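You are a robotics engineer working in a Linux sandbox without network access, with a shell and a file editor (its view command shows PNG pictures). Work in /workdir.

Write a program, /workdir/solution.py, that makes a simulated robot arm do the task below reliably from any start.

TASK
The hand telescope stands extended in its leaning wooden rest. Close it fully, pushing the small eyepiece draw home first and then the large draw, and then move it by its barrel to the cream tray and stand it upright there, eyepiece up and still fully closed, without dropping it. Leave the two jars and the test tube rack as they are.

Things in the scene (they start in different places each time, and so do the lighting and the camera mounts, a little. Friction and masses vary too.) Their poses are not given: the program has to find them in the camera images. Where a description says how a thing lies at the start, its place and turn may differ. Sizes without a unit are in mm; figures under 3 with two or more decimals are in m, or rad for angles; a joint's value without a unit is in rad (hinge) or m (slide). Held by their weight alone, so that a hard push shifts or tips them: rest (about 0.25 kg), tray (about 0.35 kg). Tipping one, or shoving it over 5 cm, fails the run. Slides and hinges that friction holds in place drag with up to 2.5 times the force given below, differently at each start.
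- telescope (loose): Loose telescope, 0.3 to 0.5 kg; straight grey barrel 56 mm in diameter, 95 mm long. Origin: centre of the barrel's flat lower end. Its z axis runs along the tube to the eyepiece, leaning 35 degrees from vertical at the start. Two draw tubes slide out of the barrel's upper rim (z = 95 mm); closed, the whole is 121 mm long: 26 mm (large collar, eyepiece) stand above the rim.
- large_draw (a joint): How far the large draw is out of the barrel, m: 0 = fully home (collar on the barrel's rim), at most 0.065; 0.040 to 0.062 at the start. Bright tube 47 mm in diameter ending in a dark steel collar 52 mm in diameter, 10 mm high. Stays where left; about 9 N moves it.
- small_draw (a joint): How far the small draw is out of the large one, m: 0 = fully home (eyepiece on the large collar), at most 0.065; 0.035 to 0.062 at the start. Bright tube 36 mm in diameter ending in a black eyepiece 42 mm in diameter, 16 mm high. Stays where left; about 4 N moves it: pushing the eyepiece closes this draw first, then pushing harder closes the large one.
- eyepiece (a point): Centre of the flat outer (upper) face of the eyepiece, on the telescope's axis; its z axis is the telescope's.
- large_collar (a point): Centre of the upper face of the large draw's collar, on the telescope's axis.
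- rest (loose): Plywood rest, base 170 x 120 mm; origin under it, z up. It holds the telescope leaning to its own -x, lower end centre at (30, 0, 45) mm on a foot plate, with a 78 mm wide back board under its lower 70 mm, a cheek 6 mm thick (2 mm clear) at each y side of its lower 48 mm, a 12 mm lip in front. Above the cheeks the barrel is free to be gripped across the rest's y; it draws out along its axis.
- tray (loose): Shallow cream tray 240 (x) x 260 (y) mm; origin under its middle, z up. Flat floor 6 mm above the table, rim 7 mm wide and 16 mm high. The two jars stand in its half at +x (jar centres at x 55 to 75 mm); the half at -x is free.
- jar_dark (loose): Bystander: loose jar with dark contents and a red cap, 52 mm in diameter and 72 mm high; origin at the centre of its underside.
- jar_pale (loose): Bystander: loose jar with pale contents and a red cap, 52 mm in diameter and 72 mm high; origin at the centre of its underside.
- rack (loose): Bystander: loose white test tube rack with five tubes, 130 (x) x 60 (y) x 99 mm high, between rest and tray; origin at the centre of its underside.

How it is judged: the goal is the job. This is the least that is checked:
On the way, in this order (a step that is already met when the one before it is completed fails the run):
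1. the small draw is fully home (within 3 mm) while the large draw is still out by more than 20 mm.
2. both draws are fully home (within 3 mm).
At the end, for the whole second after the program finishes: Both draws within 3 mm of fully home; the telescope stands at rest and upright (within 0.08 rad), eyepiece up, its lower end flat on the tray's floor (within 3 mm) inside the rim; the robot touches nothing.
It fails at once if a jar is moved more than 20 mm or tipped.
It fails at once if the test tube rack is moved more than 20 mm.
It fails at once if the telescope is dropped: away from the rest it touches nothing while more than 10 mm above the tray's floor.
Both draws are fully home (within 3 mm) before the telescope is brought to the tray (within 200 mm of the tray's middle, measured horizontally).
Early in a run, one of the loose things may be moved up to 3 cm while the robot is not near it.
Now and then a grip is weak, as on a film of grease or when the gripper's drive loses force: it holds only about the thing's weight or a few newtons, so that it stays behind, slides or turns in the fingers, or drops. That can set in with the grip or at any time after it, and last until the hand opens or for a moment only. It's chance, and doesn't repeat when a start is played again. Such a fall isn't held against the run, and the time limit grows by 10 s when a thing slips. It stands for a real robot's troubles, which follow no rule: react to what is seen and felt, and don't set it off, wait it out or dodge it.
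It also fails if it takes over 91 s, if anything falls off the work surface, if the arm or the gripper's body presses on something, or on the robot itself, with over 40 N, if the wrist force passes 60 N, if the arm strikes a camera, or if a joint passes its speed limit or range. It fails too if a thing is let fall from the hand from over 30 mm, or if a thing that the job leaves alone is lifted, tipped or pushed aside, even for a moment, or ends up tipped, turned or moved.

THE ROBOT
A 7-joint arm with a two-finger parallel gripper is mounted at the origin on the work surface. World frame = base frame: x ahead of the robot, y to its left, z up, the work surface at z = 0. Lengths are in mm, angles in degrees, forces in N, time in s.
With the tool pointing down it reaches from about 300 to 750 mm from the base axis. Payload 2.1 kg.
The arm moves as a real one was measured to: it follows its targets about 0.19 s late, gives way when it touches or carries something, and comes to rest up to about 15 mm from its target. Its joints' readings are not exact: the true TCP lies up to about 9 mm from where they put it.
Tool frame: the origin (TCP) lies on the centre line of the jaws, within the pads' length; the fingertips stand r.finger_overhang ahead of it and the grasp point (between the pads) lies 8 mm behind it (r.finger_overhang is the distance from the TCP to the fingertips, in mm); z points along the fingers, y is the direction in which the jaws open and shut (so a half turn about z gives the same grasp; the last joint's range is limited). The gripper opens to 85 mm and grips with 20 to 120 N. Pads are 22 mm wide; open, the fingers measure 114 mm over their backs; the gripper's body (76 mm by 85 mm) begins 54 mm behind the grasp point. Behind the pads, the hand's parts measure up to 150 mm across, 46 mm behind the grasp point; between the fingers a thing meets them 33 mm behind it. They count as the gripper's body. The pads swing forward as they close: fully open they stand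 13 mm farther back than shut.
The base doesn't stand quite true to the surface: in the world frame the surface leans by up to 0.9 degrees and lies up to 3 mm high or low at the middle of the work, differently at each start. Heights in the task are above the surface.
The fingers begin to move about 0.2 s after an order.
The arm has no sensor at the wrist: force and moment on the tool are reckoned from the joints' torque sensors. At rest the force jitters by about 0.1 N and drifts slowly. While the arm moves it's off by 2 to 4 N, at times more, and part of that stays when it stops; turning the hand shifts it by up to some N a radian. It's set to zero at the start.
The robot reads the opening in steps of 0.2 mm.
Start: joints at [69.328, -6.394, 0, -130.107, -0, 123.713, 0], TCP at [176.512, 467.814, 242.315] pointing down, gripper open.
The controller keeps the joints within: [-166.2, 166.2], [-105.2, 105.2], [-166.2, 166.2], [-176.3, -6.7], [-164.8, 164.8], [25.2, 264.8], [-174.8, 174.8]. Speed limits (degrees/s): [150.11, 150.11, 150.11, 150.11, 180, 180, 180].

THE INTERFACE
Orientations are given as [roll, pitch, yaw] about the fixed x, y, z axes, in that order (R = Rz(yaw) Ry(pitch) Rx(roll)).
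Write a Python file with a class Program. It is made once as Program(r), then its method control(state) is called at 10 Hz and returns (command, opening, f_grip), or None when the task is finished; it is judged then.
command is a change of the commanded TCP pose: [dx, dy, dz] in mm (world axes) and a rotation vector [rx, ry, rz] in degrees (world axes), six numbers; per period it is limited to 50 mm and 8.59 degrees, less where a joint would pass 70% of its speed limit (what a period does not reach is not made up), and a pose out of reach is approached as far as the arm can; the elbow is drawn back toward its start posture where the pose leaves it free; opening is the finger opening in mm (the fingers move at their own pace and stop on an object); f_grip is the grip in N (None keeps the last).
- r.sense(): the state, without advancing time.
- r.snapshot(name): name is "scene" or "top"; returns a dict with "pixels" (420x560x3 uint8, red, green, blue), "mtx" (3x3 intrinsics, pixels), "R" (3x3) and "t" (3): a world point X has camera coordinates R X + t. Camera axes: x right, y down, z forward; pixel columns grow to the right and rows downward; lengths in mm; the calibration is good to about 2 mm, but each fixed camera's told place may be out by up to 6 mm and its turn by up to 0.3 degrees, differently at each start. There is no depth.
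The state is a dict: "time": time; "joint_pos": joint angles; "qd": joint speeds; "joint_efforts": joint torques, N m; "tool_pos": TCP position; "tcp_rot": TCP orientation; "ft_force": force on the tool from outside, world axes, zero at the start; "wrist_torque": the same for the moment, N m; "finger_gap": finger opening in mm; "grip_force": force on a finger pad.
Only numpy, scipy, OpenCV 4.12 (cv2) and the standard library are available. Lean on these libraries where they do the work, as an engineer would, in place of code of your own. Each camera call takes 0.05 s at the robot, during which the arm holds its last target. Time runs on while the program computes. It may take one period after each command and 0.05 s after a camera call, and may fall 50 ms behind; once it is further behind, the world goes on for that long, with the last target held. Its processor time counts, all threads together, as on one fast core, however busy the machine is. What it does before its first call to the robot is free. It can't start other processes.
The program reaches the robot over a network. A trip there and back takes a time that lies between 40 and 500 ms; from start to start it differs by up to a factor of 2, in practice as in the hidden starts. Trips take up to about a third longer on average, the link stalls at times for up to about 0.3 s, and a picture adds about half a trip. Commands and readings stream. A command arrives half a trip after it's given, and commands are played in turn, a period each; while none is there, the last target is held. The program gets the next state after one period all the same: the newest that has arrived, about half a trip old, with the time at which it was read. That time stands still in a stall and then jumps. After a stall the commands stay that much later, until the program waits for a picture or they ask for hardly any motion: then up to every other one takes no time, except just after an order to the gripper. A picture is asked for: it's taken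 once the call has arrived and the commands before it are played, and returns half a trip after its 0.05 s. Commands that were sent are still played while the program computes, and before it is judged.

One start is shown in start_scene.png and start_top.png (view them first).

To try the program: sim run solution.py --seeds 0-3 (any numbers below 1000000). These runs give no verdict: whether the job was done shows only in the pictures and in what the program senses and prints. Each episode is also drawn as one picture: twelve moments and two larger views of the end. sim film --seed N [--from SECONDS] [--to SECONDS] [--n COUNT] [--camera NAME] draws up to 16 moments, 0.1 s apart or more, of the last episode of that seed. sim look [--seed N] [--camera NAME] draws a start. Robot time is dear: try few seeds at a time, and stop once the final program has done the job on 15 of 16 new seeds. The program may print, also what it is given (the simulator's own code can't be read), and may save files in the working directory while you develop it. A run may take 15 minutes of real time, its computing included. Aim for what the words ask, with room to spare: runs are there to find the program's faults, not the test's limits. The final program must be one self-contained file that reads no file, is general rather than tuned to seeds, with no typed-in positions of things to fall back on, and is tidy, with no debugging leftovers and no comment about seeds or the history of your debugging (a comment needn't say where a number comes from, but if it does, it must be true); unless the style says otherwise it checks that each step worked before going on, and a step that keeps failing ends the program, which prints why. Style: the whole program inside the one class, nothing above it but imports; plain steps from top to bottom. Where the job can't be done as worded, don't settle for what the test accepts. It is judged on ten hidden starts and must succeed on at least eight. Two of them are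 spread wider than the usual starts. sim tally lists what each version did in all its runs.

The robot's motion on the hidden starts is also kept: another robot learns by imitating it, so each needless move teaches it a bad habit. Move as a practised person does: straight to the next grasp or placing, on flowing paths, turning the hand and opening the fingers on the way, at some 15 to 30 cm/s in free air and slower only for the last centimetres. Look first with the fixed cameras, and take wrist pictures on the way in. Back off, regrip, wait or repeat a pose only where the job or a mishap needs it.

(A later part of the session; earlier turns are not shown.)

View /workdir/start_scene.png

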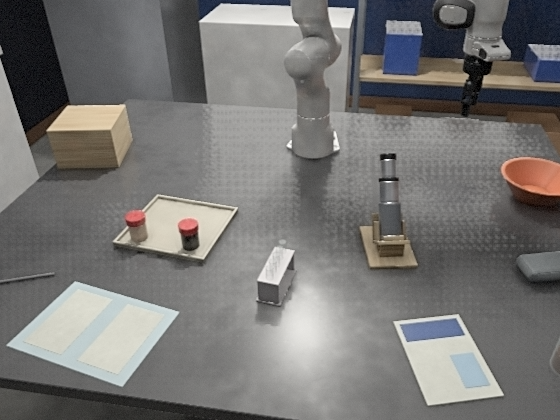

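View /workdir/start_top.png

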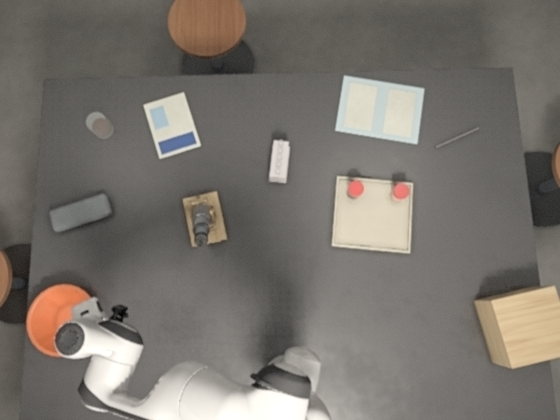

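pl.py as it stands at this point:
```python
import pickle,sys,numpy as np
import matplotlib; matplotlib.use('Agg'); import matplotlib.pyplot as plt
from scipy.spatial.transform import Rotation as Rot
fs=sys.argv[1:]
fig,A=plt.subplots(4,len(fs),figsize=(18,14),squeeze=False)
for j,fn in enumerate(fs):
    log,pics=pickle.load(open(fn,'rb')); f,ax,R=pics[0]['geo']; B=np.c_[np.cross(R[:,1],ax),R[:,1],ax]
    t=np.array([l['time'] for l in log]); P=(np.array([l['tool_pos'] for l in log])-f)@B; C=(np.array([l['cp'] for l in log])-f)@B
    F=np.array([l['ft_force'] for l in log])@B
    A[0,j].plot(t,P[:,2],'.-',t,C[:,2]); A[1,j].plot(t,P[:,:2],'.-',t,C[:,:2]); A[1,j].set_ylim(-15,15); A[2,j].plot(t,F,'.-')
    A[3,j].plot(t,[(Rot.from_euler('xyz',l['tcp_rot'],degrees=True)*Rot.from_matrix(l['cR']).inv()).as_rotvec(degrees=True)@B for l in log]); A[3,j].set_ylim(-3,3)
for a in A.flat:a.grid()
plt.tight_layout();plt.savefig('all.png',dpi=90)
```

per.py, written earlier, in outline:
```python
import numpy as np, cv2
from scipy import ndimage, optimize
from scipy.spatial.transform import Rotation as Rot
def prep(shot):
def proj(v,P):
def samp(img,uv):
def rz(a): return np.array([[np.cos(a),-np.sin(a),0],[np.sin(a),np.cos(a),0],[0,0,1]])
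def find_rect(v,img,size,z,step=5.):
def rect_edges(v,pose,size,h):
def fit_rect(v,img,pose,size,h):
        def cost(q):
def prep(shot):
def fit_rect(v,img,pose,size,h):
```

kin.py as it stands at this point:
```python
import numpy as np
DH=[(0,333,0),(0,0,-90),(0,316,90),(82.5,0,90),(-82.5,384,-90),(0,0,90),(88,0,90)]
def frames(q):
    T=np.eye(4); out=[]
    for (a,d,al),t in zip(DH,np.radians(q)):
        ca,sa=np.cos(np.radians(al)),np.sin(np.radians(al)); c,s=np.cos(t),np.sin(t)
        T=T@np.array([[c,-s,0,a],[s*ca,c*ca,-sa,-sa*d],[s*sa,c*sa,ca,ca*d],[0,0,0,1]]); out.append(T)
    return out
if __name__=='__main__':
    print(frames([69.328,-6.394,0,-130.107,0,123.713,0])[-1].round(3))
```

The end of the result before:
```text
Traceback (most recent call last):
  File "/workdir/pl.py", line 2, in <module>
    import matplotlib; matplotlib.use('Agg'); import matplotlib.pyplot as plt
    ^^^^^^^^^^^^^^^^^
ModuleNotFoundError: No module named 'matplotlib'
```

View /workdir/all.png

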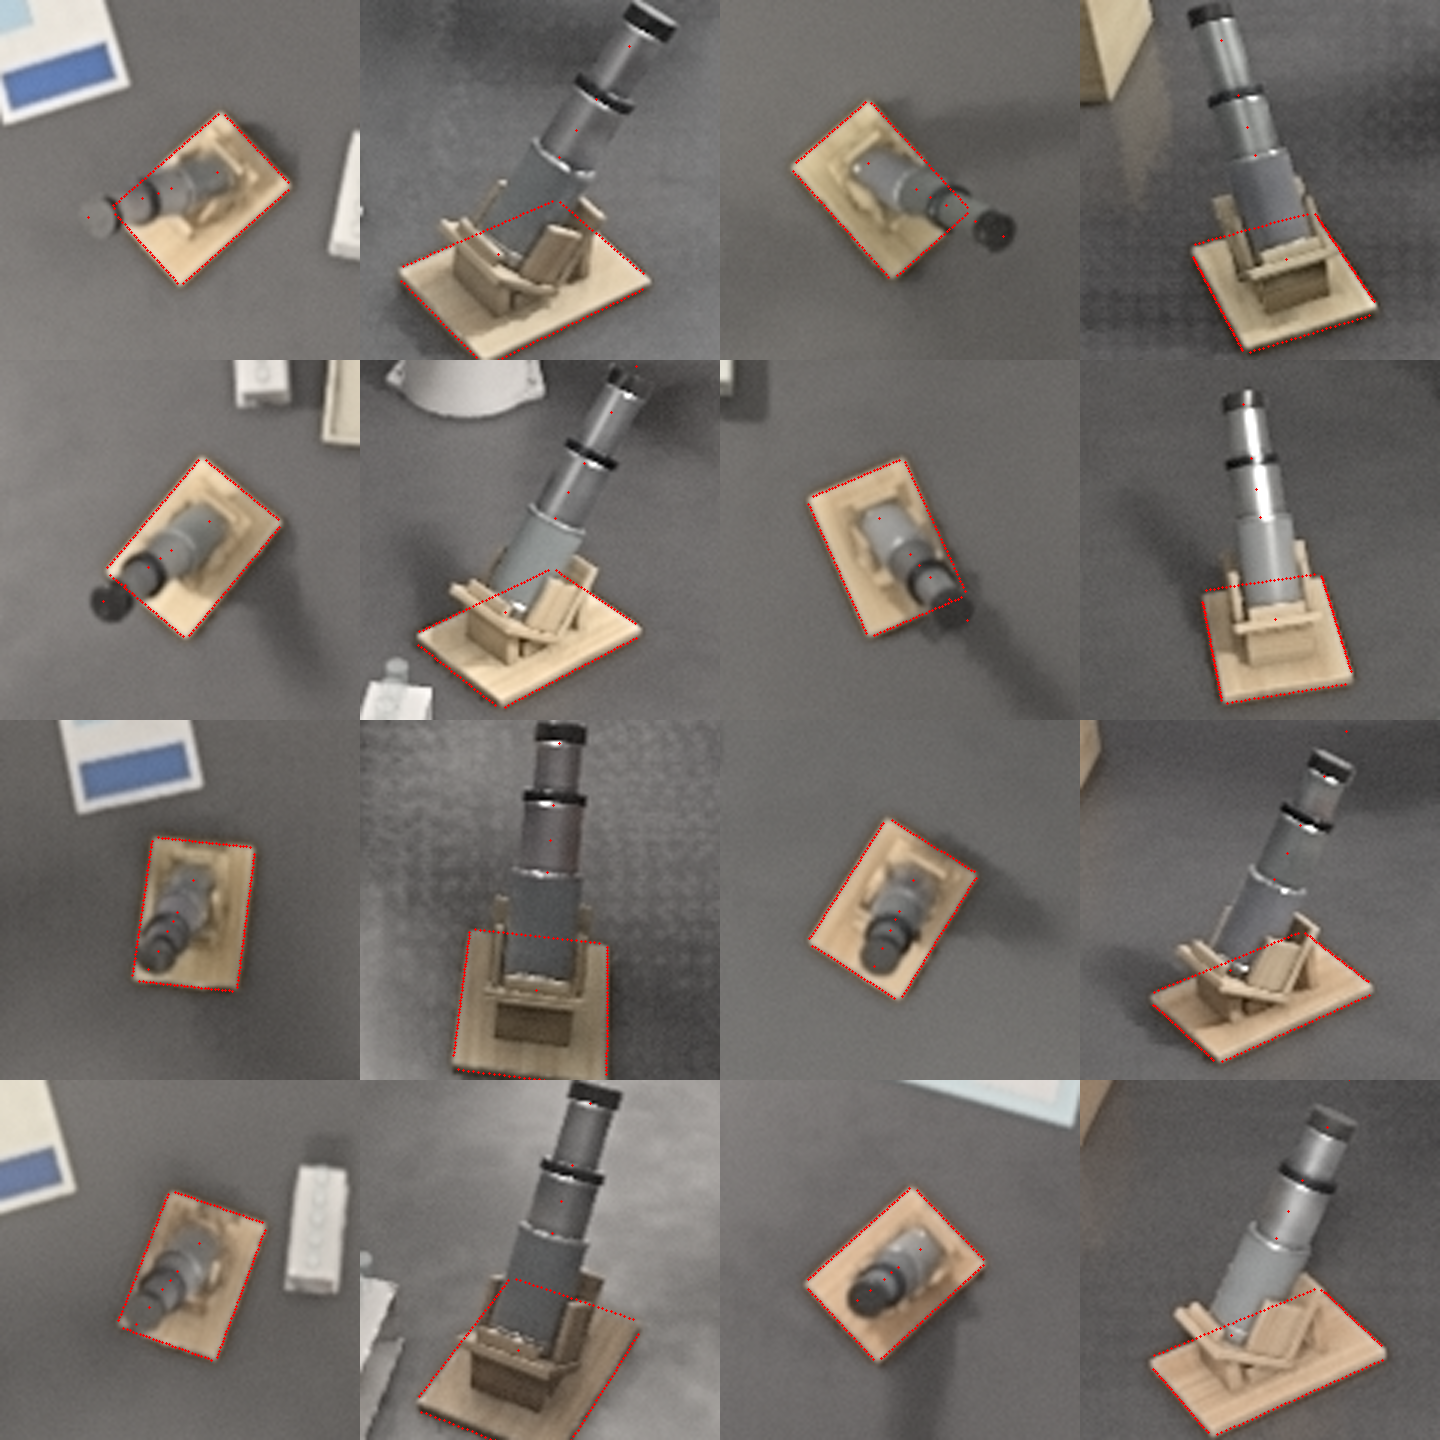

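```bash
cd /workdir; cat > pl.py <<'E'
import pickle,sys,numpy as np
from scipy.spatial.transform import Rotation as Rot
np.set_printoptions(precision=1,suppress=True,linewidth=200,formatter={'float':lambda x:'%6.1f'%x})
for j,fn in enumerate(sys.argv[1:]):
    log,pics=pickle.load(open(fn,'rb')); f,ax,R=pics[0]['geo']; B=np.c_[np.cross(R[:,1],ax),R[:,1],ax]
    for l in log[25::3]:
        print('%5.2f %5s'%(l['time'],l['tag']),(l['tool_pos']-f)@B,(l['cp']-f)@B,l['ft_force']@B,(Rot.from_euler('xyz',l['tcp_rot'],degrees=True)*Rot.from_matrix(l['cR']).inv()).as_rotvec(degrees=True)@B,'%.1f'%l['finger_gap'])
    print(log[50]['joint_pos'],log[-30]['joint_pos'])
E
python3 pl.py data/e_1799215431558474.pkl data/e_1799215431334607.pkl
cat > v2.py <<'E'
from per import *
import pickle,sys
rows=[]
for fn in sys.argv[1:]:
    log,pics=pickle.load(open(fn,'rb'))
    for n in('scene','top'):
        row=[]
        for d in pics[1:]:
            v=d[n]; st=d['state']; R=Rot.from_euler('xyz',st['tcp_rot'],degrees=True).as_matrix()
            c=proj(v,st['tool_pos']).astype(int)-55; c[1]-=10
            im=cv2.resize(v['pixels'][c[1]:c[1]+110,c[0]:c[0]+110],None,fx=4,fy=4,interpolation=cv2.INTER_CUBIC)
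            for u in (proj(v,st['tool_pos']+np.outer([11,0,-62,-120,-162],R[:,2]))-c+.5)*4-.5: cv2.circle(im,tuple(np.round(u).astype(int)),2,(255,0,0),-1)
            row.append(im)
        rows.append(np.hstack(row))
cv2.imwrite('all.png',np.vstack(rows)[:,:,::-1])
E
python3 v2.py data/e_1799215431558474.pkl data/e_1799215431334607.pkl
```

View /workdir/all.png

```text
 3.45   app [ -70.7   45.8  322.8] [ -13.5    9.0  297.0] [  -0.2    2.7   -0.9] [   4.0    7.5   14.7] 0.0
 3.74   app [ -39.7   21.2  310.0] [  -0.9    0.6  290.5] [  -0.7    3.4   -0.1] [   2.4    5.0    9.7] 0.0
 3.97     w [ -24.5    6.3  300.1] [  -0.0   -0.0  290.0] [  -0.7    3.0   -1.0] [   1.0    3.1    5.2] 0.0
 4.33     w [  -8.9   -4.6  291.0] [  -0.0   -0.0  290.0] [   0.0    2.4   -1.4] [  -0.4    1.3    1.0] 0.0
 4.63     w [  -7.4   -4.5  290.2] [  -0.0   -0.0  290.0] [  -0.7    3.3   -1.3] [  -0.6    1.1    0.4] 0.0
 4.94     w [  -7.0   -4.6  290.2] [  -0.0   -0.0  290.0] [  -0.5    3.5   -1.2] [  -0.6    1.0    0.4] 0.0
 5.24     w [  -6.6   -4.7  290.2] [  -0.0   -0.0  290.0] [  -0.7    3.7   -1.5] [  -0.7    0.9    0.4] 0.0
 6.66  corr [  -5.9   -4.9  290.1] [   4.8    3.5  289.9] [  -0.7    3.7   -1.3] [  -1.3    1.4    0.8] 0.0
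 6.92  corr [  -5.9   -4.9  290.1] [   6.5    4.7  289.8] [  -0.7    3.6   -1.5] [  -1.4    1.6    0.9] 0.0
 7.27  corr [  -2.1   -1.3  290.7] [   6.5    4.7  289.8] [   0.3    2.9   -1.4] [  -0.8    1.1    0.5] 0.0
 7.57  corr [  -0.6   -0.1  290.0] [   6.5    4.7  289.8] [  -0.6    3.3   -1.8] [  -0.6    1.0    0.3] 0.0
 7.88  push [  -0.6   -0.0  290.0] [   6.5    4.7  285.8] [  -0.6    3.4   -2.4] [  -0.7    1.0    0.4] 0.0
 8.17  push [  -0.4   -0.0  289.9] [   6.5    4.7  273.8] [  -0.6    3.7   -2.6] [  -0.7    1.0    0.4] 0.0
 8.46  push [  -0.4   -0.3  287.4] [   6.5    4.7  261.8] [  -1.0    3.9   -1.4] [  -0.6    0.9    0.4] 0.0
 8.77  push [  -1.0   -1.2  274.9] [   6.5    4.7  249.8] [  -0.0    2.9   -1.0] [  -0.7    0.9    0.3] 0.0
 9.07  push [  -0.9   -1.2  262.6] [   6.5    4.7  237.8] [  -0.2    2.7   -0.8] [  -0.8    0.9    0.3] 0.0
 9.36  push [  -0.8   -1.0  251.3] [   6.5    4.7  225.8] [  -0.5    2.9   -0.3] [  -0.8    0.9    0.3] 0.0
 9.66  push [  -1.0   -0.5  239.8] [   6.5    4.7  213.8] [   1.1    3.4   -1.1] [  -0.9    0.8    0.4] 0.0
 9.97  push [  -1.5    0.6  228.0] [   6.5    4.7  201.8] [   0.5    2.9   -1.3] [  -1.0    0.8    0.4] 0.0
10.26  push [   1.0    2.2  220.3] [   6.5    4.7  189.8] [  -0.8    2.8    5.0] [  -0.8    0.4    0.4] 0.0
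10.57  push [   5.0    2.3  213.0] [   6.5    4.7  177.8] [   0.2    3.9    5.3] [  -0.6   -0.2    0.3] 0.0
10.88  push [   5.6    1.8  200.3] [   6.5    4.7  165.8] [   0.3    4.2    5.7] [  -0.5   -0.2    0.3] 0.0
11.16  push [   5.5    1.6  188.8] [   6.5    4.7  153.8] [   0.2    3.9    5.4] [  -0.5   -0.1    0.2] 0.0
11.47  push [   6.4    1.9  177.1] [   6.5    4.7  141.8] [   1.2    3.5    7.2] [  -0.4   -0.2    0.2] 0.0
11.77  push [  13.4    3.0  171.6] [   6.5    4.7  129.8] [   2.2    3.1    9.5] [  -0.2   -0.9    0.1] 0.0
12.07  push [  15.5    3.2  161.7] [   6.5    4.7  120.8] [   2.7    3.0   10.1] [  -0.2   -1.1    0.1] 0.0
12.38  push [  15.3    3.0  149.4] [   6.5    4.7  117.8] [   2.8    3.7   11.4] [  -0.2   -1.1    0.1] 0.0
12.68  push [  15.2    2.8  139.4] [   6.5    4.7  114.8] [   2.4    2.9   10.8] [  -0.2   -0.9    0.1] 0.0
12.97  push [  15.1    2.7  136.0] [   6.5    4.7  111.8] [   2.1    2.2   10.9] [  -0.3   -0.9    0.0] 0.0
13.28  push [  15.1    2.7  133.3] [   6.5    4.7  108.8] [   2.8    2.9   11.1] [  -0.3   -0.9    0.0] 0.0
13.55  push [  15.1    2.6  130.5] [   6.5    4.7  105.8] [   2.1    2.6   10.3] [  -0.3   -0.9    0.0] 0.0
13.88  push [  15.1    2.5  127.2] [   6.5    4.7  102.8] [   2.2    3.0   10.1] [  -0.3   -0.8    0.0] 0.0
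14.17  push [  15.0    2.4  124.2] [   6.5    4.7   99.8] [   2.7    2.3   10.1] [  -0.3   -0.8    0.0] 0.0
14.47  push [  15.0    2.4  121.1] [   6.5    4.7   96.8] [   2.4    3.0   10.0] [  -0.3   -0.8   -0.0] 0.0
14.77  push [  15.0    2.3  118.1] [   6.5    4.7   93.8] [   2.6    2.3   10.4] [  -0.3   -0.8   -0.0] 0.0
15.03  push [  15.3    2.4  115.8] [   6.5    4.7   90.8] [   2.3    1.3    9.8] [  -0.2   -0.8   -0.0] 0.0
15.38  hold [  17.4    3.3  114.2] [   6.5    4.7   89.8] [   2.9    1.5   12.1] [  -0.1   -1.0   -0.1] 0.0
15.67  hold [  19.1    4.0  112.9] [   6.5    4.7   89.8] [   3.2    1.7   13.0] [   0.0   -1.1   -0.1] 0.0
15.95  hold [  19.9    4.3  112.3] [   6.5    4.7   89.8] [   3.1    1.8   13.6] [   0.1   -1.2   -0.0] 0.0
17.26  back [  20.1    4.4  112.2] [   6.5    4.7   98.5] [   2.4    1.7   13.6] [   0.1   -1.4    0.1] 0.0
17.56  back [  20.1    4.4  112.2] [   6.5    4.7  115.8] [   2.5    1.9   12.7] [   0.1   -1.4    0.2] 0.0
17.87  back [  20.1    4.8  112.4] [   6.5    4.7  128.7] [   2.7    1.7    8.5] [   0.1   -1.4    0.2] 0.0
18.17  back [  16.0    5.9  112.8] [   6.5    4.7  129.8] [   1.1    2.6   -1.3] [   0.1   -0.9   -0.1] 0.0
18.46  back [   6.6    7.8  117.6] [   6.5    4.7  129.8] [  -0.1    3.2   -1.9] [   0.4   -0.1   -0.1] 0.0
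18.76  back [   7.1    7.4  121.7] [   6.5    4.7  129.8] [  -0.8    3.0   -1.2] [   0.5   -0.2   -0.2] 27.1
19.04  back [   6.5    7.2  121.5] [   6.5    4.7  129.8] [  -0.5    2.8   -1.1] [   0.5   -0.1   -0.2] 68.9
19.34  back [   6.5    7.2  121.5] [   6.5    4.7  129.8] [  -0.5    2.8   -1.3] [   0.5   -0.1   -0.2] 85.1
[  27.1  -14.2    6.1 -142.9  -40.3  151.6   66.9] [  33.8   17.1  -11.2 -124.6  -68.9  168.0   91.0]
 3.54   app [-119.7  100.0  364.0] [ -23.9   19.9  304.3] [   1.5   -0.2   -0.6] [   6.2    5.5   21.1] 0.0
 3.83   app [ -71.8   54.5  334.0] [  -1.6    1.3  291.0] [   0.6   -0.4   -0.2] [   4.8    3.1   14.0] 0.0
 4.13     w [ -30.4   18.7  307.9] [   0.0   -0.0  290.0] [   0.8   -0.0   -1.1] [   1.9    1.5    5.1] 0.0
 4.45     w [ -10.1    3.4  291.8] [   0.0   -0.0  290.0] [   1.6    1.1    0.4] [   0.1    1.2    1.0] 0.0
 4.75     w [  -7.7    1.5  288.8] [   0.0   -0.0  290.0] [   1.8    0.4   -0.3] [  -0.1    1.2    0.6] 0.0
 5.05     w [  -6.4    0.2  289.0] [   0.0   -0.0  290.0] [   1.0    1.0    0.1] [  -0.0    1.0    0.3] 0.0
 5.34     w [  -5.3   -0.4  289.0] [   0.0   -0.0  290.0] [   1.3    1.0   -0.4] [  -0.2    0.8    0.4] 0.0
 6.54  corr [  -4.0   -0.8  288.8] [   3.5    0.6  290.8] [   1.7    0.6   -1.3] [  -0.8    1.0    0.4] 0.0
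 6.84  corr [  -3.9   -0.7  288.8] [   4.7    0.8  291.1] [   1.4    0.4   -1.6] [  -0.9    1.2    0.5] 0.0
 7.12  corr [  -1.2    0.3  289.7] [   4.7    0.8  291.1] [   0.7   -0.2   -1.2] [  -0.5    0.7    0.2] 0.0
 7.44  corr [  -0.2    0.5  290.0] [   4.7    0.8  291.1] [   0.2   -0.9   -1.3] [  -0.5    0.6   -0.2] 0.0
 7.75  push [   0.2    0.5  290.0] [   4.7    0.8  287.1] [   0.1   -0.8   -1.3] [  -0.5    0.6   -0.2] 0.0
 8.05  push [   0.6    0.4  290.0] [   4.7    0.8  275.1] [  -0.0   -0.7   -1.3] [  -0.5    0.6   -0.2] 0.0
 8.35  push [   1.2    0.8  286.5] [   4.7    0.8  263.1] [   1.4    0.2    0.1] [  -0.3    0.4   -0.3] 0.0
 8.64  push [  -1.4    1.5  274.7] [   4.7    0.8  251.1] [   1.8    0.3   -0.1] [   0.0    0.8   -0.3] 0.0
 8.93  push [  -3.9    1.8  263.4] [   4.7    0.8  239.1] [   1.3   -0.3   -0.2] [   0.3    1.0   -0.2] 0.0
 9.22  push [  -3.7    1.2  252.1] [   4.7    0.8  227.1] [   1.5    0.8    0.2] [   0.3    1.0    0.1] 0.0
 9.55  push [  -3.4    0.8  239.5] [   4.7    0.8  215.1] [   1.2   -0.2   -0.1] [   0.1    1.0    0.2] 0.0
 9.84  push [  -3.2    0.5  228.1] [   4.7    0.8  203.1] [   1.0    0.4    0.2] [  -0.0    0.9    0.2] 0.0
10.13  push [   1.2    1.3  221.0] [   4.7    0.8  191.1] [   0.7    0.7    5.8] [   0.0    0.1    0.2] 0.0
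10.44  push [   5.5    1.5  213.5] [   4.7    0.8  179.1] [   0.8    0.8    8.3] [  -0.1   -0.7    0.2] 0.0
10.75  push [   5.4    1.5  201.4] [   4.7    0.8  167.1] [   2.1    0.0    8.2] [  -0.3   -0.8    0.3] -0.0
11.03  push [   5.1    1.6  190.3] [   4.7    0.8  155.1] [   1.8    0.6    7.9] [  -0.6   -0.9    0.5] -0.0
11.34  push [   5.8    1.3  178.5] [   4.7    0.8  143.1] [   2.1    1.1   10.0] [  -0.9   -1.2    0.7] -0.0
11.64  push [   9.7    0.0  170.0] [   4.7    0.8  131.1] [   2.3   -0.4   12.2] [  -0.9   -1.7    0.6] -0.0
11.94  push [  10.2    0.4  159.4] [   4.7    0.8  125.1] [   2.2   -0.0   10.7] [  -0.1   -1.6    0.4] -0.0
12.24  push [   9.9    0.0  148.2] [   4.7    0.8  122.1] [   2.8   -0.8   11.2] [   0.4   -1.2    0.2] -0.0
12.52  push [   9.7   -0.1  141.2] [   4.7    0.8  119.1] [   2.3   -1.4   10.9] [   0.4   -1.0    0.1] 0.0
12.82  push [   9.7   -0.2  138.4] [   4.7    0.8  116.1] [   2.4   -2.0   12.1] [   0.4   -1.0    0.1] 0.0
13.15  push [   9.6   -0.2  135.4] [   4.7    0.8  113.1] [   2.3   -2.1   10.7] [   0.4   -1.0    0.1] 0.0
13.44  push [   9.5   -0.3  132.6] [   4.7    0.8  110.1] [   2.6   -2.0   10.2] [   0.4   -0.9    0.1] 0.0
13.75  push [   9.5   -0.5  129.7] [   4.7    0.8  107.1] [   2.9   -1.1   10.1] [   0.5   -0.8    0.1] 0.0
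14.03  push [   9.4   -0.6  127.0] [   4.7    0.8  104.1] [   3.5   -1.0   11.3] [   0.6   -0.7    0.1] 0.0
14.34  push [   9.4   -0.4  123.5] [   4.7    0.8  101.1] [   2.1   -1.4   10.6] [   0.3   -0.8    0.2] 0.0
14.65  push [   9.3   -0.4  120.2] [   4.7    0.8   98.1] [   2.0   -1.2   10.9] [   0.2   -0.8    0.3] 0.0
14.94  push [   9.3   -0.4  117.3] [   4.7    0.8   95.1] [   2.7   -2.2   12.1] [   0.1   -0.8    0.3] 0.0
15.23  push [  10.6    0.2  115.4] [   4.7    0.8   92.1] [   2.1   -2.1   13.6] [   0.2   -0.9    0.3] 0.0
15.53  push [  12.5    0.9  114.0] [   4.7    0.8   89.1] [   2.8   -1.4   13.4] [   0.2   -1.1    0.4] 0.0
15.84  hold [  13.9    1.3  113.0] [   4.7    0.8   89.1] [   2.7   -0.7   14.7] [   0.2   -1.3    0.4] 0.0
16.15  hold [  15.8    1.7  111.5] [   4.7    0.8   89.1] [   3.4   -1.7   15.7] [   0.2   -1.4    0.5] 0.0
16.44  back [  16.6    1.9  111.0] [   4.7    0.8   90.2] [   3.6   -1.1   14.9] [   0.2   -1.5    0.4] 0.0
17.73  back [  16.9    1.9  110.8] [   4.7    0.8  103.2] [   3.8   -1.2   15.7] [   0.3   -1.6    0.3] 0.0
18.02  back [  17.0    2.0  110.9] [   4.7    0.8  120.4] [   2.8   -1.0   12.1] [   0.3   -1.6    0.3] 0.0
18.33  back [  16.8    2.5  111.2] [   4.7    0.8  129.1] [   4.0   -1.1    3.2] [   0.2   -1.4   -0.0] 0.0
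18.61  back [   5.6    3.5  112.9] [   4.7    0.8  129.1] [   1.6    0.0   -0.4] [   0.1    0.1   -0.2] 0.0
18.92  back [   3.9   -0.1  120.6] [   4.7    0.8  129.1] [   1.7    0.4   -0.6] [  -0.3    0.2   -0.2] 0.6
19.21  back [   3.8    0.2  121.8] [   4.7    0.8  129.1] [   1.0   -0.1   -0.1] [  -0.4    0.1   -0.1] 43.3
19.51  back [   3.5   -0.2  121.6] [   4.7    0.8  129.1] [   1.7    0.1   -0.3] [  -0.4    0.2   -0.1] 84.5
19.82  back [   3.2   -0.2  121.5] [   4.7    0.8  129.1] [   2.3    0.4   -0.3] [  -0.5    0.2   -0.0] 85.1
[  -5.7  -45.4  -26.5 -166.2  -52.0  150.5   47.8] [ -59.9    5.3   20.4 -138.0 -119.0  180.1  116.6]
```

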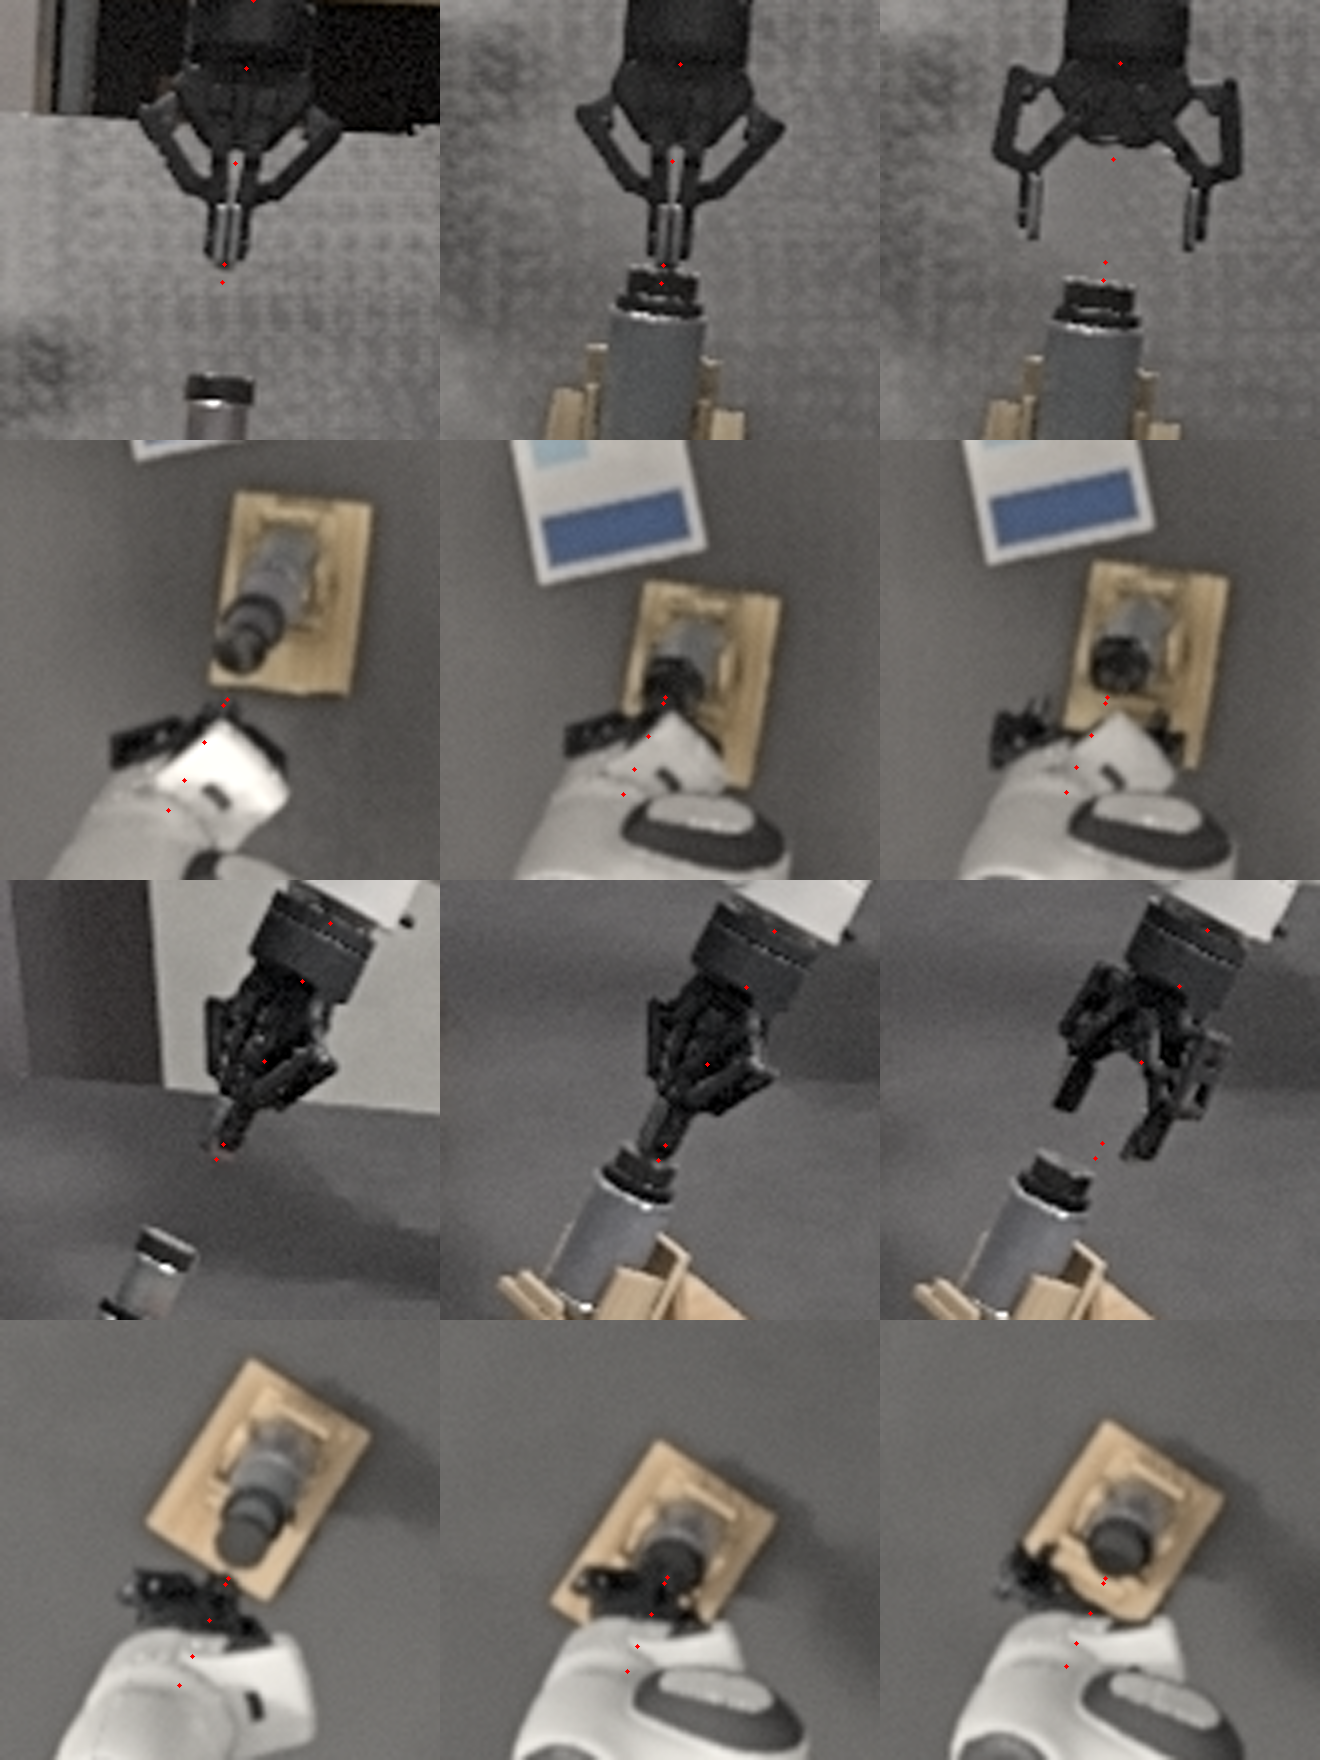

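```bash
cd /workdir; cat > t2.py <<'E'
from per import *
import pickle,sys
np.set_printoptions(precision=1,suppress=True,linewidth=200,formatter={'float':lambda x:'%6.1f'%x})
for fn in sys.argv[1:]:
    log,pics=pickle.load(open(fn,'rb'))
    T=prep(pics[0]['top']); _,p=find_rect(T,T['wood'],(170,120),10)
    for d in pics:
        o=[]
        for n in('top','scene'):
            v=prep(d[n]); _,q=fit_rect(v,v['warm'],p,(170,120),10);_,q=fit_rect(v,v['warm'],q,(170,120),10); o.append(q*[1,1,57.3])
        print(*o)
    f,ax,R=pics[0]['geo']; B=np.c_[np.cross(R[:,1],ax),R[:,1],ax]
    for l in log[60::10]: print(l['time'],l['wrist_torque']@B*100,l['ft_force']@B,l['joint_efforts'])
E
python3 t2.py data/e_1799215431558474.pkl data/e_1799215431334607.pkl
```

```text
[ 620.7  268.5   -2.0] [ 608.9  270.1   -1.3]
[ 620.9  268.9   -2.1] [ 609.3  269.9   -1.1]
[ 651.0  270.7   -4.4] [ 640.2  272.0   -3.5]
[ 651.4  270.2   -4.3] [ 640.7  272.1   -3.7]
8.0667 [  69.1   71.3  -24.0] [  -0.6    3.7   -2.5] [  -2.2  -22.5   -1.7   24.1    0.2    2.6    0.1]
9.0667 [  49.6   72.7  -17.1] [  -0.2    2.7   -0.8] [  -1.9  -23.5   -1.1   23.2    0.3    2.7    0.2]
10.0667 [  64.1   78.9  -22.8] [  -0.6    3.6   -0.7] [  -2.4  -26.7   -2.7   22.2    0.2    2.3    0.1]
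11.0583 [  58.9   62.0  -17.1] [   0.4    3.3    5.2] [  -1.4  -26.8   -2.8   20.0    0.3    1.7    0.1]
12.075 [  48.7   -6.3  -17.5] [   2.7    3.0   10.1] [  -1.6  -26.5   -3.0   17.4    0.4    1.2    0.1]
13.075 [  36.1   11.8  -21.3] [   2.0    2.7   10.8] [  -1.7  -28.6   -3.3   17.3    0.3    1.2    0.1]
14.075 [  32.0   -4.1  -17.1] [   3.0    2.5   10.3] [  -1.4  -29.2   -3.3   16.8    0.3    1.3    0.0]
15.025 [  18.8    9.5  -14.2] [   2.3    1.3    9.8] [  -0.7  -30.1   -3.1   17.2    0.4    1.6    0.1]
15.9833 [  21.5  -16.2  -19.6] [   2.8    1.9   13.5] [  -1.6  -28.8   -4.0   16.3    0.5    1.1    0.1]
18.0167 [  18.3  -20.2  -15.8] [   3.2    1.8    3.2] [   0.3  -35.4   -2.3   16.3    2.0    1.2   -0.5]
19.0417 [  48.1   76.6  -15.3] [  -0.5    2.8   -1.1] [  -0.6  -37.7   -2.5   18.9    2.0    1.0   -0.5]
[ 480.9 -287.5  -38.2] [ 484.0 -293.1  -37.8]
[ 481.1 -287.4  -38.0] [ 484.2 -293.6  -37.4]
[ 506.4 -304.5  -40.0] [ 510.2 -310.7  -38.5]
[ 506.0 -304.7  -39.6] [ 509.6 -311.2  -38.8]
7.9167 [ -44.3   61.4    7.9] [  -0.0   -0.9   -1.3] [  -0.2   -4.7    5.6   23.1    2.1    4.2   -0.3]
8.925 [  -8.0   32.3  -22.1] [   1.3   -0.3   -0.2] [  -0.6   -6.7    4.5   22.1    0.3    3.4   -0.1]
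9.9417 [  -9.7   43.2  -32.2] [   0.6   -0.3    6.5] [  -1.0  -11.3    2.2   20.0    0.3    2.9    0.0]
10.95 [  31.2   20.4  -31.7] [   1.9    0.8    7.9] [  -1.7  -13.2   -0.4   17.8    0.2    2.1   -0.0]
11.9417 [  -2.4    2.8  -20.6] [   2.2   -0.0   10.7] [   0.6  -16.0   -2.1   16.4    0.3    0.4    0.1]
12.9417 [ -23.1    0.6  -25.8] [   2.7   -1.5   11.5] [   1.0  -18.7   -0.5   15.9    0.1    0.4    0.1]
13.95 [  -7.1  -16.3  -27.3] [   3.2   -0.6   11.1] [   0.6  -19.7    1.0   15.6   -0.1    0.3    0.0]
14.9417 [ -36.2    6.0  -17.4] [   2.7   -2.2   12.1] [  -0.3  -20.3    1.9   15.8    0.1    0.4    0.2]
15.9417 [ -17.6    4.6    0.6] [   2.6   -1.1   15.5] [  -1.2  -19.6    1.2   15.8    0.2   -0.2    0.3]
17.925 [ -31.6  -25.2  -15.4] [   3.2   -1.1   13.6] [  -0.9  -19.3    1.7   14.6    0.7    0.4   -0.2]
18.9167 [   7.2   15.1  -36.5] [   1.7    0.4   -0.6] [   0.9  -23.8   -0.3   15.4    1.5    2.6   -0.6]
19.925 [   9.3    1.4  -45.5] [   2.3    0.2   -0.3] [   0.9  -24.7   -0.3   15.2    1.4    2.6   -0.6]
```

```bash
cd /workdir; cat >> kin.py <<'E'
def jac(q,L=269.4):
    F=frames(q); p=F[-1][:3,3]+F[-1][:3,2]*L
    return np.array([np.r_[np.cross(T[:3,2],p-T[:3,3])/1000,T[:3,2]] for T in F]).T
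E
cat > t3.py <<'E'
from kin import *
import pickle,sys
from scipy.spatial.transform import Rotation as Rot
np.set_printoptions(precision=2,suppress=True,linewidth=200,formatter={'float':lambda x:'%6.1f'%x})
for fn in sys.argv[1:]:
    log,pics=pickle.load(open(fn,'rb'))
    f,ax,R=pics[0]['geo']; B=np.c_[np.cross(R[:,1],ax),R[:,1],ax]
    for i in range(60,len(log),6):
        l=log[i]; c=log[i-6]
        J=jac(l['joint_pos']); Jf=jac(l['joint_pos'],107)
        K=np.diag([40,30,50,25,35,25,10])+Jf.T@np.diag([400,400,400,15,15,15])@Jf
        C=J@np.linalg.inv(K)@J.T
        d=C[:,:3]@l['ft_force']
        e=l['tool_pos']-c['cp']; er=(Rot.from_euler('xyz',l['tcp_rot'],degrees=True)*Rot.from_matrix(c['cR']).inv()).as_rotvec()
        print('%.1f'%l['time'],l['ft_force']@B,'obs',e@B,np.degrees(er)@B,'pred',d[:3]@B*1000,np.degrees(d[3:])@B,'Fspring',np.linalg.solve(C,np.r_[e/1000,er])[:3]@B)
    print((B.T@C[:3,:3]@B*1000).round(2).tolist())
E
python3 t3.py data/e_1799215431558474.pkl data/e_1799215431334607.pkl
```

```text
8.1 [  -0.6    3.7   -2.5] obs [  -6.9   -4.8    0.1] [  -0.7    1.0    0.4] pred [  -3.5    8.8   -2.3] [   0.8    0.3    0.2] Fspring [  -0.7   -2.6    4.6]
8.7 [   0.2    2.6   -1.3] obs [  -7.3   -5.8    1.1] [  -0.7    0.9    0.3] pred [  -0.4    6.5   -0.5] [   0.7   -0.0    0.1] Fspring [  -1.2   -3.4    5.8]
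9.3 [  -0.4    3.2   -0.4] obs [  -7.2   -5.9    1.3] [  -0.8    0.9    0.3] pred [  -1.5    8.6    0.7] [   0.9   -0.0    0.1] Fspring [  -0.6   -2.9    6.3]
9.9 [  -0.0    2.8   -0.7] obs [  -7.8   -4.5    2.0] [  -1.0    0.8    0.4] pred [  -0.8    7.5    0.3] [   0.8   -0.0    0.1] Fspring [  -0.7   -1.4    6.5]
10.5 [   0.3    2.8    6.5] obs [  -2.2   -2.2   10.5] [  -0.7   -0.1    0.3] pred [   5.0   11.6   11.4] [   1.4   -1.1    0.2] Fspring [   0.4   -1.1   12.2]
11.1 [   0.4    3.3    5.2] obs [  -0.9   -3.1   10.9] [  -0.5   -0.1    0.2] pred [   4.2   12.4    9.8] [   1.4   -0.9    0.2] Fspring [   1.7   -1.8   12.7]
11.7 [   1.5    3.4    8.4] obs [   4.7   -2.2   15.6] [  -0.3   -0.7    0.2] pred [   9.2   14.4   15.5] [   1.8   -1.4    0.2] Fspring [   3.6   -1.5   15.2]
12.3 [   2.2    3.1   10.1] obs [   8.9   -1.7   20.0] [  -0.2   -1.1    0.1] pred [  12.3   14.4   18.3] [   1.8   -1.7    0.1] Fspring [   5.2   -1.3   17.9]
12.8 [   2.2    1.9   10.4] obs [   8.7   -2.0   18.2] [  -0.3   -0.9    0.1] pred [  12.4   11.4   17.9] [   1.5   -1.6    0.1] Fspring [   6.1   -0.7   16.6]
13.5 [   2.5    3.1   10.5] obs [   8.6   -2.1   18.4] [  -0.3   -0.9    0.0] pred [  13.2   14.8   18.9] [   1.9   -1.7    0.1] Fspring [   6.2   -0.6   16.7]
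14.1 [   3.0    2.5   10.3] obs [   8.6   -2.3   18.3] [  -0.3   -0.8    0.0] pred [  14.5   13.0   18.4] [   1.7   -1.7    0.0] Fspring [   6.4   -0.5   16.7]
14.7 [   2.9    2.9   10.5] obs [   8.5   -2.4   18.5] [  -0.3   -0.8   -0.0] pred [  14.1   14.6   18.9] [   1.9   -1.7    0.1] Fspring [   6.8   -0.5   16.9]
15.3 [   2.6    1.3   10.6] obs [  10.2   -1.7   19.9] [  -0.2   -0.9   -0.0] pred [  13.5    9.9   17.9] [   1.4   -1.6   -0.0] Fspring [   7.5   -0.2   17.6]
15.9 [   3.0    1.7   13.8] obs [  13.4   -0.5   22.5] [   0.0   -1.2   -0.0] pred [  16.7   12.9   23.1] [   1.9   -1.9   -0.0] Fspring [   8.4    0.0   18.9]
17.5 [   2.5    1.8   13.5] obs [  13.7   -0.3   22.3] [   0.1   -1.4    0.1] pred [  14.8   13.1   22.3] [   1.9   -1.7    0.0] Fspring [   6.4   -0.5   18.0]
18.0 [   3.2    1.8    3.2] obs [  13.4    0.6    2.8] [   0.1   -1.4    0.1] pred [  11.0    6.8    7.6] [   0.9   -1.1   -0.0] Fspring [   0.4   -0.8   -1.4]
18.7 [  -0.8    2.6   -1.5] obs [   0.8    2.8   -8.5] [   0.5   -0.2   -0.2] pred [  -3.3    6.7   -1.0] [   0.6    0.2    0.1] Fspring [  -5.1   -0.6  -10.3]
19.2 [  -0.5    2.9   -1.4] obs [   0.1    2.4   -8.3] [   0.5   -0.1   -0.2] pred [  -2.5    7.7   -0.5] [   0.7    0.1    0.2] Fspring [  -5.3   -0.8  -10.0]
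[[2.99, -0.1, 0.53], [-0.1, 2.96, 0.62], [0.53, 0.62, 1.46]]
7.9 [  -0.0   -0.9   -1.3] obs [  -4.2   -0.3   -1.1] [  -0.5    0.6   -0.2] pred [  -1.2   -2.7   -1.7] [  -0.3    0.3   -0.1] Fspring [  -1.5    1.3    1.4]
8.5 [   1.9    0.4   -0.0] obs [  -4.8    0.4    0.7] [  -0.1    0.6   -0.3] pred [   5.0    0.8    1.9] [   0.2   -0.5    0.0] Fspring [  -1.6    0.2    4.8]
9.1 [   1.1    1.7    0.6] obs [  -8.5    0.7    0.9] [   0.3    1.1   -0.0] pred [   3.6    4.2    2.2] [   0.5   -0.6    0.1] Fspring [  -0.7   -2.0    9.2]
9.8 [   1.5    0.5   -0.1] obs [  -7.9   -0.2    0.6] [   0.0    0.9    0.2] pred [   4.4    1.3    1.4] [   0.2   -0.5    0.0] Fspring [   1.2   -2.4    9.8]
10.3 [   1.9    0.3    7.3] obs [   0.1    0.7    9.8] [  -0.0   -0.5    0.2] pred [  11.7    2.8    9.8] [   0.5   -1.8    0.0] Fspring [   4.8   -2.9   22.5]
10.9 [   1.9    0.8    7.9] obs [   0.5    0.8   10.3] [  -0.5   -0.8    0.5] pred [  12.0    3.7   10.3] [   0.5   -1.9    0.1] Fspring [   4.6   -0.3   22.7]
11.6 [   2.7    0.9   11.2] obs [   4.5   -0.8   13.8] [  -1.0   -1.7    0.7] pred [  16.1    4.2   13.9] [   0.4   -2.4    0.3] Fspring [   4.4    2.4   23.0]
12.2 [   3.0   -1.4   11.1] obs [   5.3   -0.7   16.6] [   0.3   -1.3    0.2] pred [  16.2   -2.3   14.0] [  -0.2   -2.2    0.1] Fspring [  12.6    2.2   27.5]
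12.7 [   2.4   -1.7   11.6] obs [   5.0   -0.9   16.0] [   0.4   -1.0    0.1] pred [  14.4   -3.0   14.4] [  -0.2   -2.0    0.1] Fspring [  18.7    4.6   28.9]
13.3 [   3.2   -1.6   10.2] obs [   4.9   -1.1   16.5] [   0.4   -0.9    0.1] pred [  15.9   -3.2   13.3] [  -0.3   -2.1    0.1] Fspring [  17.1    4.6   27.2]
13.9 [   3.2   -0.6   11.1] obs [   4.8   -1.4   16.8] [   0.6   -0.8    0.1] pred [  15.9    0.1   14.6] [   0.1   -2.0    0.1] Fspring [  18.6    4.8   27.2]
14.5 [   2.2   -1.8   11.2] obs [   4.7   -1.2   16.3] [   0.2   -0.8    0.3] pred [  13.0   -3.2   13.9] [  -0.2   -1.8    0.1] Fspring [  16.7    5.9   25.2]
15.2 [   2.4   -1.8   12.0] obs [   5.5   -0.8   16.8] [   0.2   -0.9    0.3] pred [  14.0   -3.4   14.8] [  -0.3   -1.9    0.1] Fspring [  15.8    5.7   23.8]
15.7 [   2.9   -1.3   13.9] obs [   8.7    0.4   20.3] [   0.2   -1.2    0.4] pred [  16.3   -1.7   17.3] [  -0.1   -2.1    0.2] Fspring [  18.7    7.1   27.2]
16.4 [   3.6   -1.2   15.0] obs [  11.8    1.0   22.0] [   0.2   -1.5    0.4] pred [  19.1   -1.3   18.9] [  -0.2   -2.4    0.3] Fspring [  16.7    6.0   26.4]
17.9 [   3.2   -1.1   13.6] obs [  12.3    1.2   21.8] [   0.3   -1.6    0.3] pred [  17.2   -1.5   16.8] [  -0.2   -2.1    0.3] Fspring [  11.2    3.4   23.5]
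18.5 [   1.9    0.3   -1.3] obs [   4.3    3.1   -3.3] [   0.1   -0.3   -0.1] pred [   5.5    0.2   -0.4] [  -0.1   -0.5   -0.0] Fspring [  -2.2    0.3   -6.2]
19.1 [   1.3   -0.2   -0.6] obs [  -0.7   -0.7   -7.2] [  -0.4    0.1   -0.1] pred [   3.9   -1.0   -0.0] [  -0.2   -0.4   -0.0] Fspring [ -13.2   -3.8  -15.7]
19.7 [   2.4    0.5   -0.2] obs [  -1.4   -1.0   -7.6] [  -0.5    0.2   -0.1] pred [   7.4    0.8    1.0] [  -0.0   -0.7    0.0] Fspring [ -12.6   -3.5  -15.6]
[[3.21, -0.25, 0.49], [-0.25, 3.04, 0.22], [0.49, 0.22, 1.12]]
```

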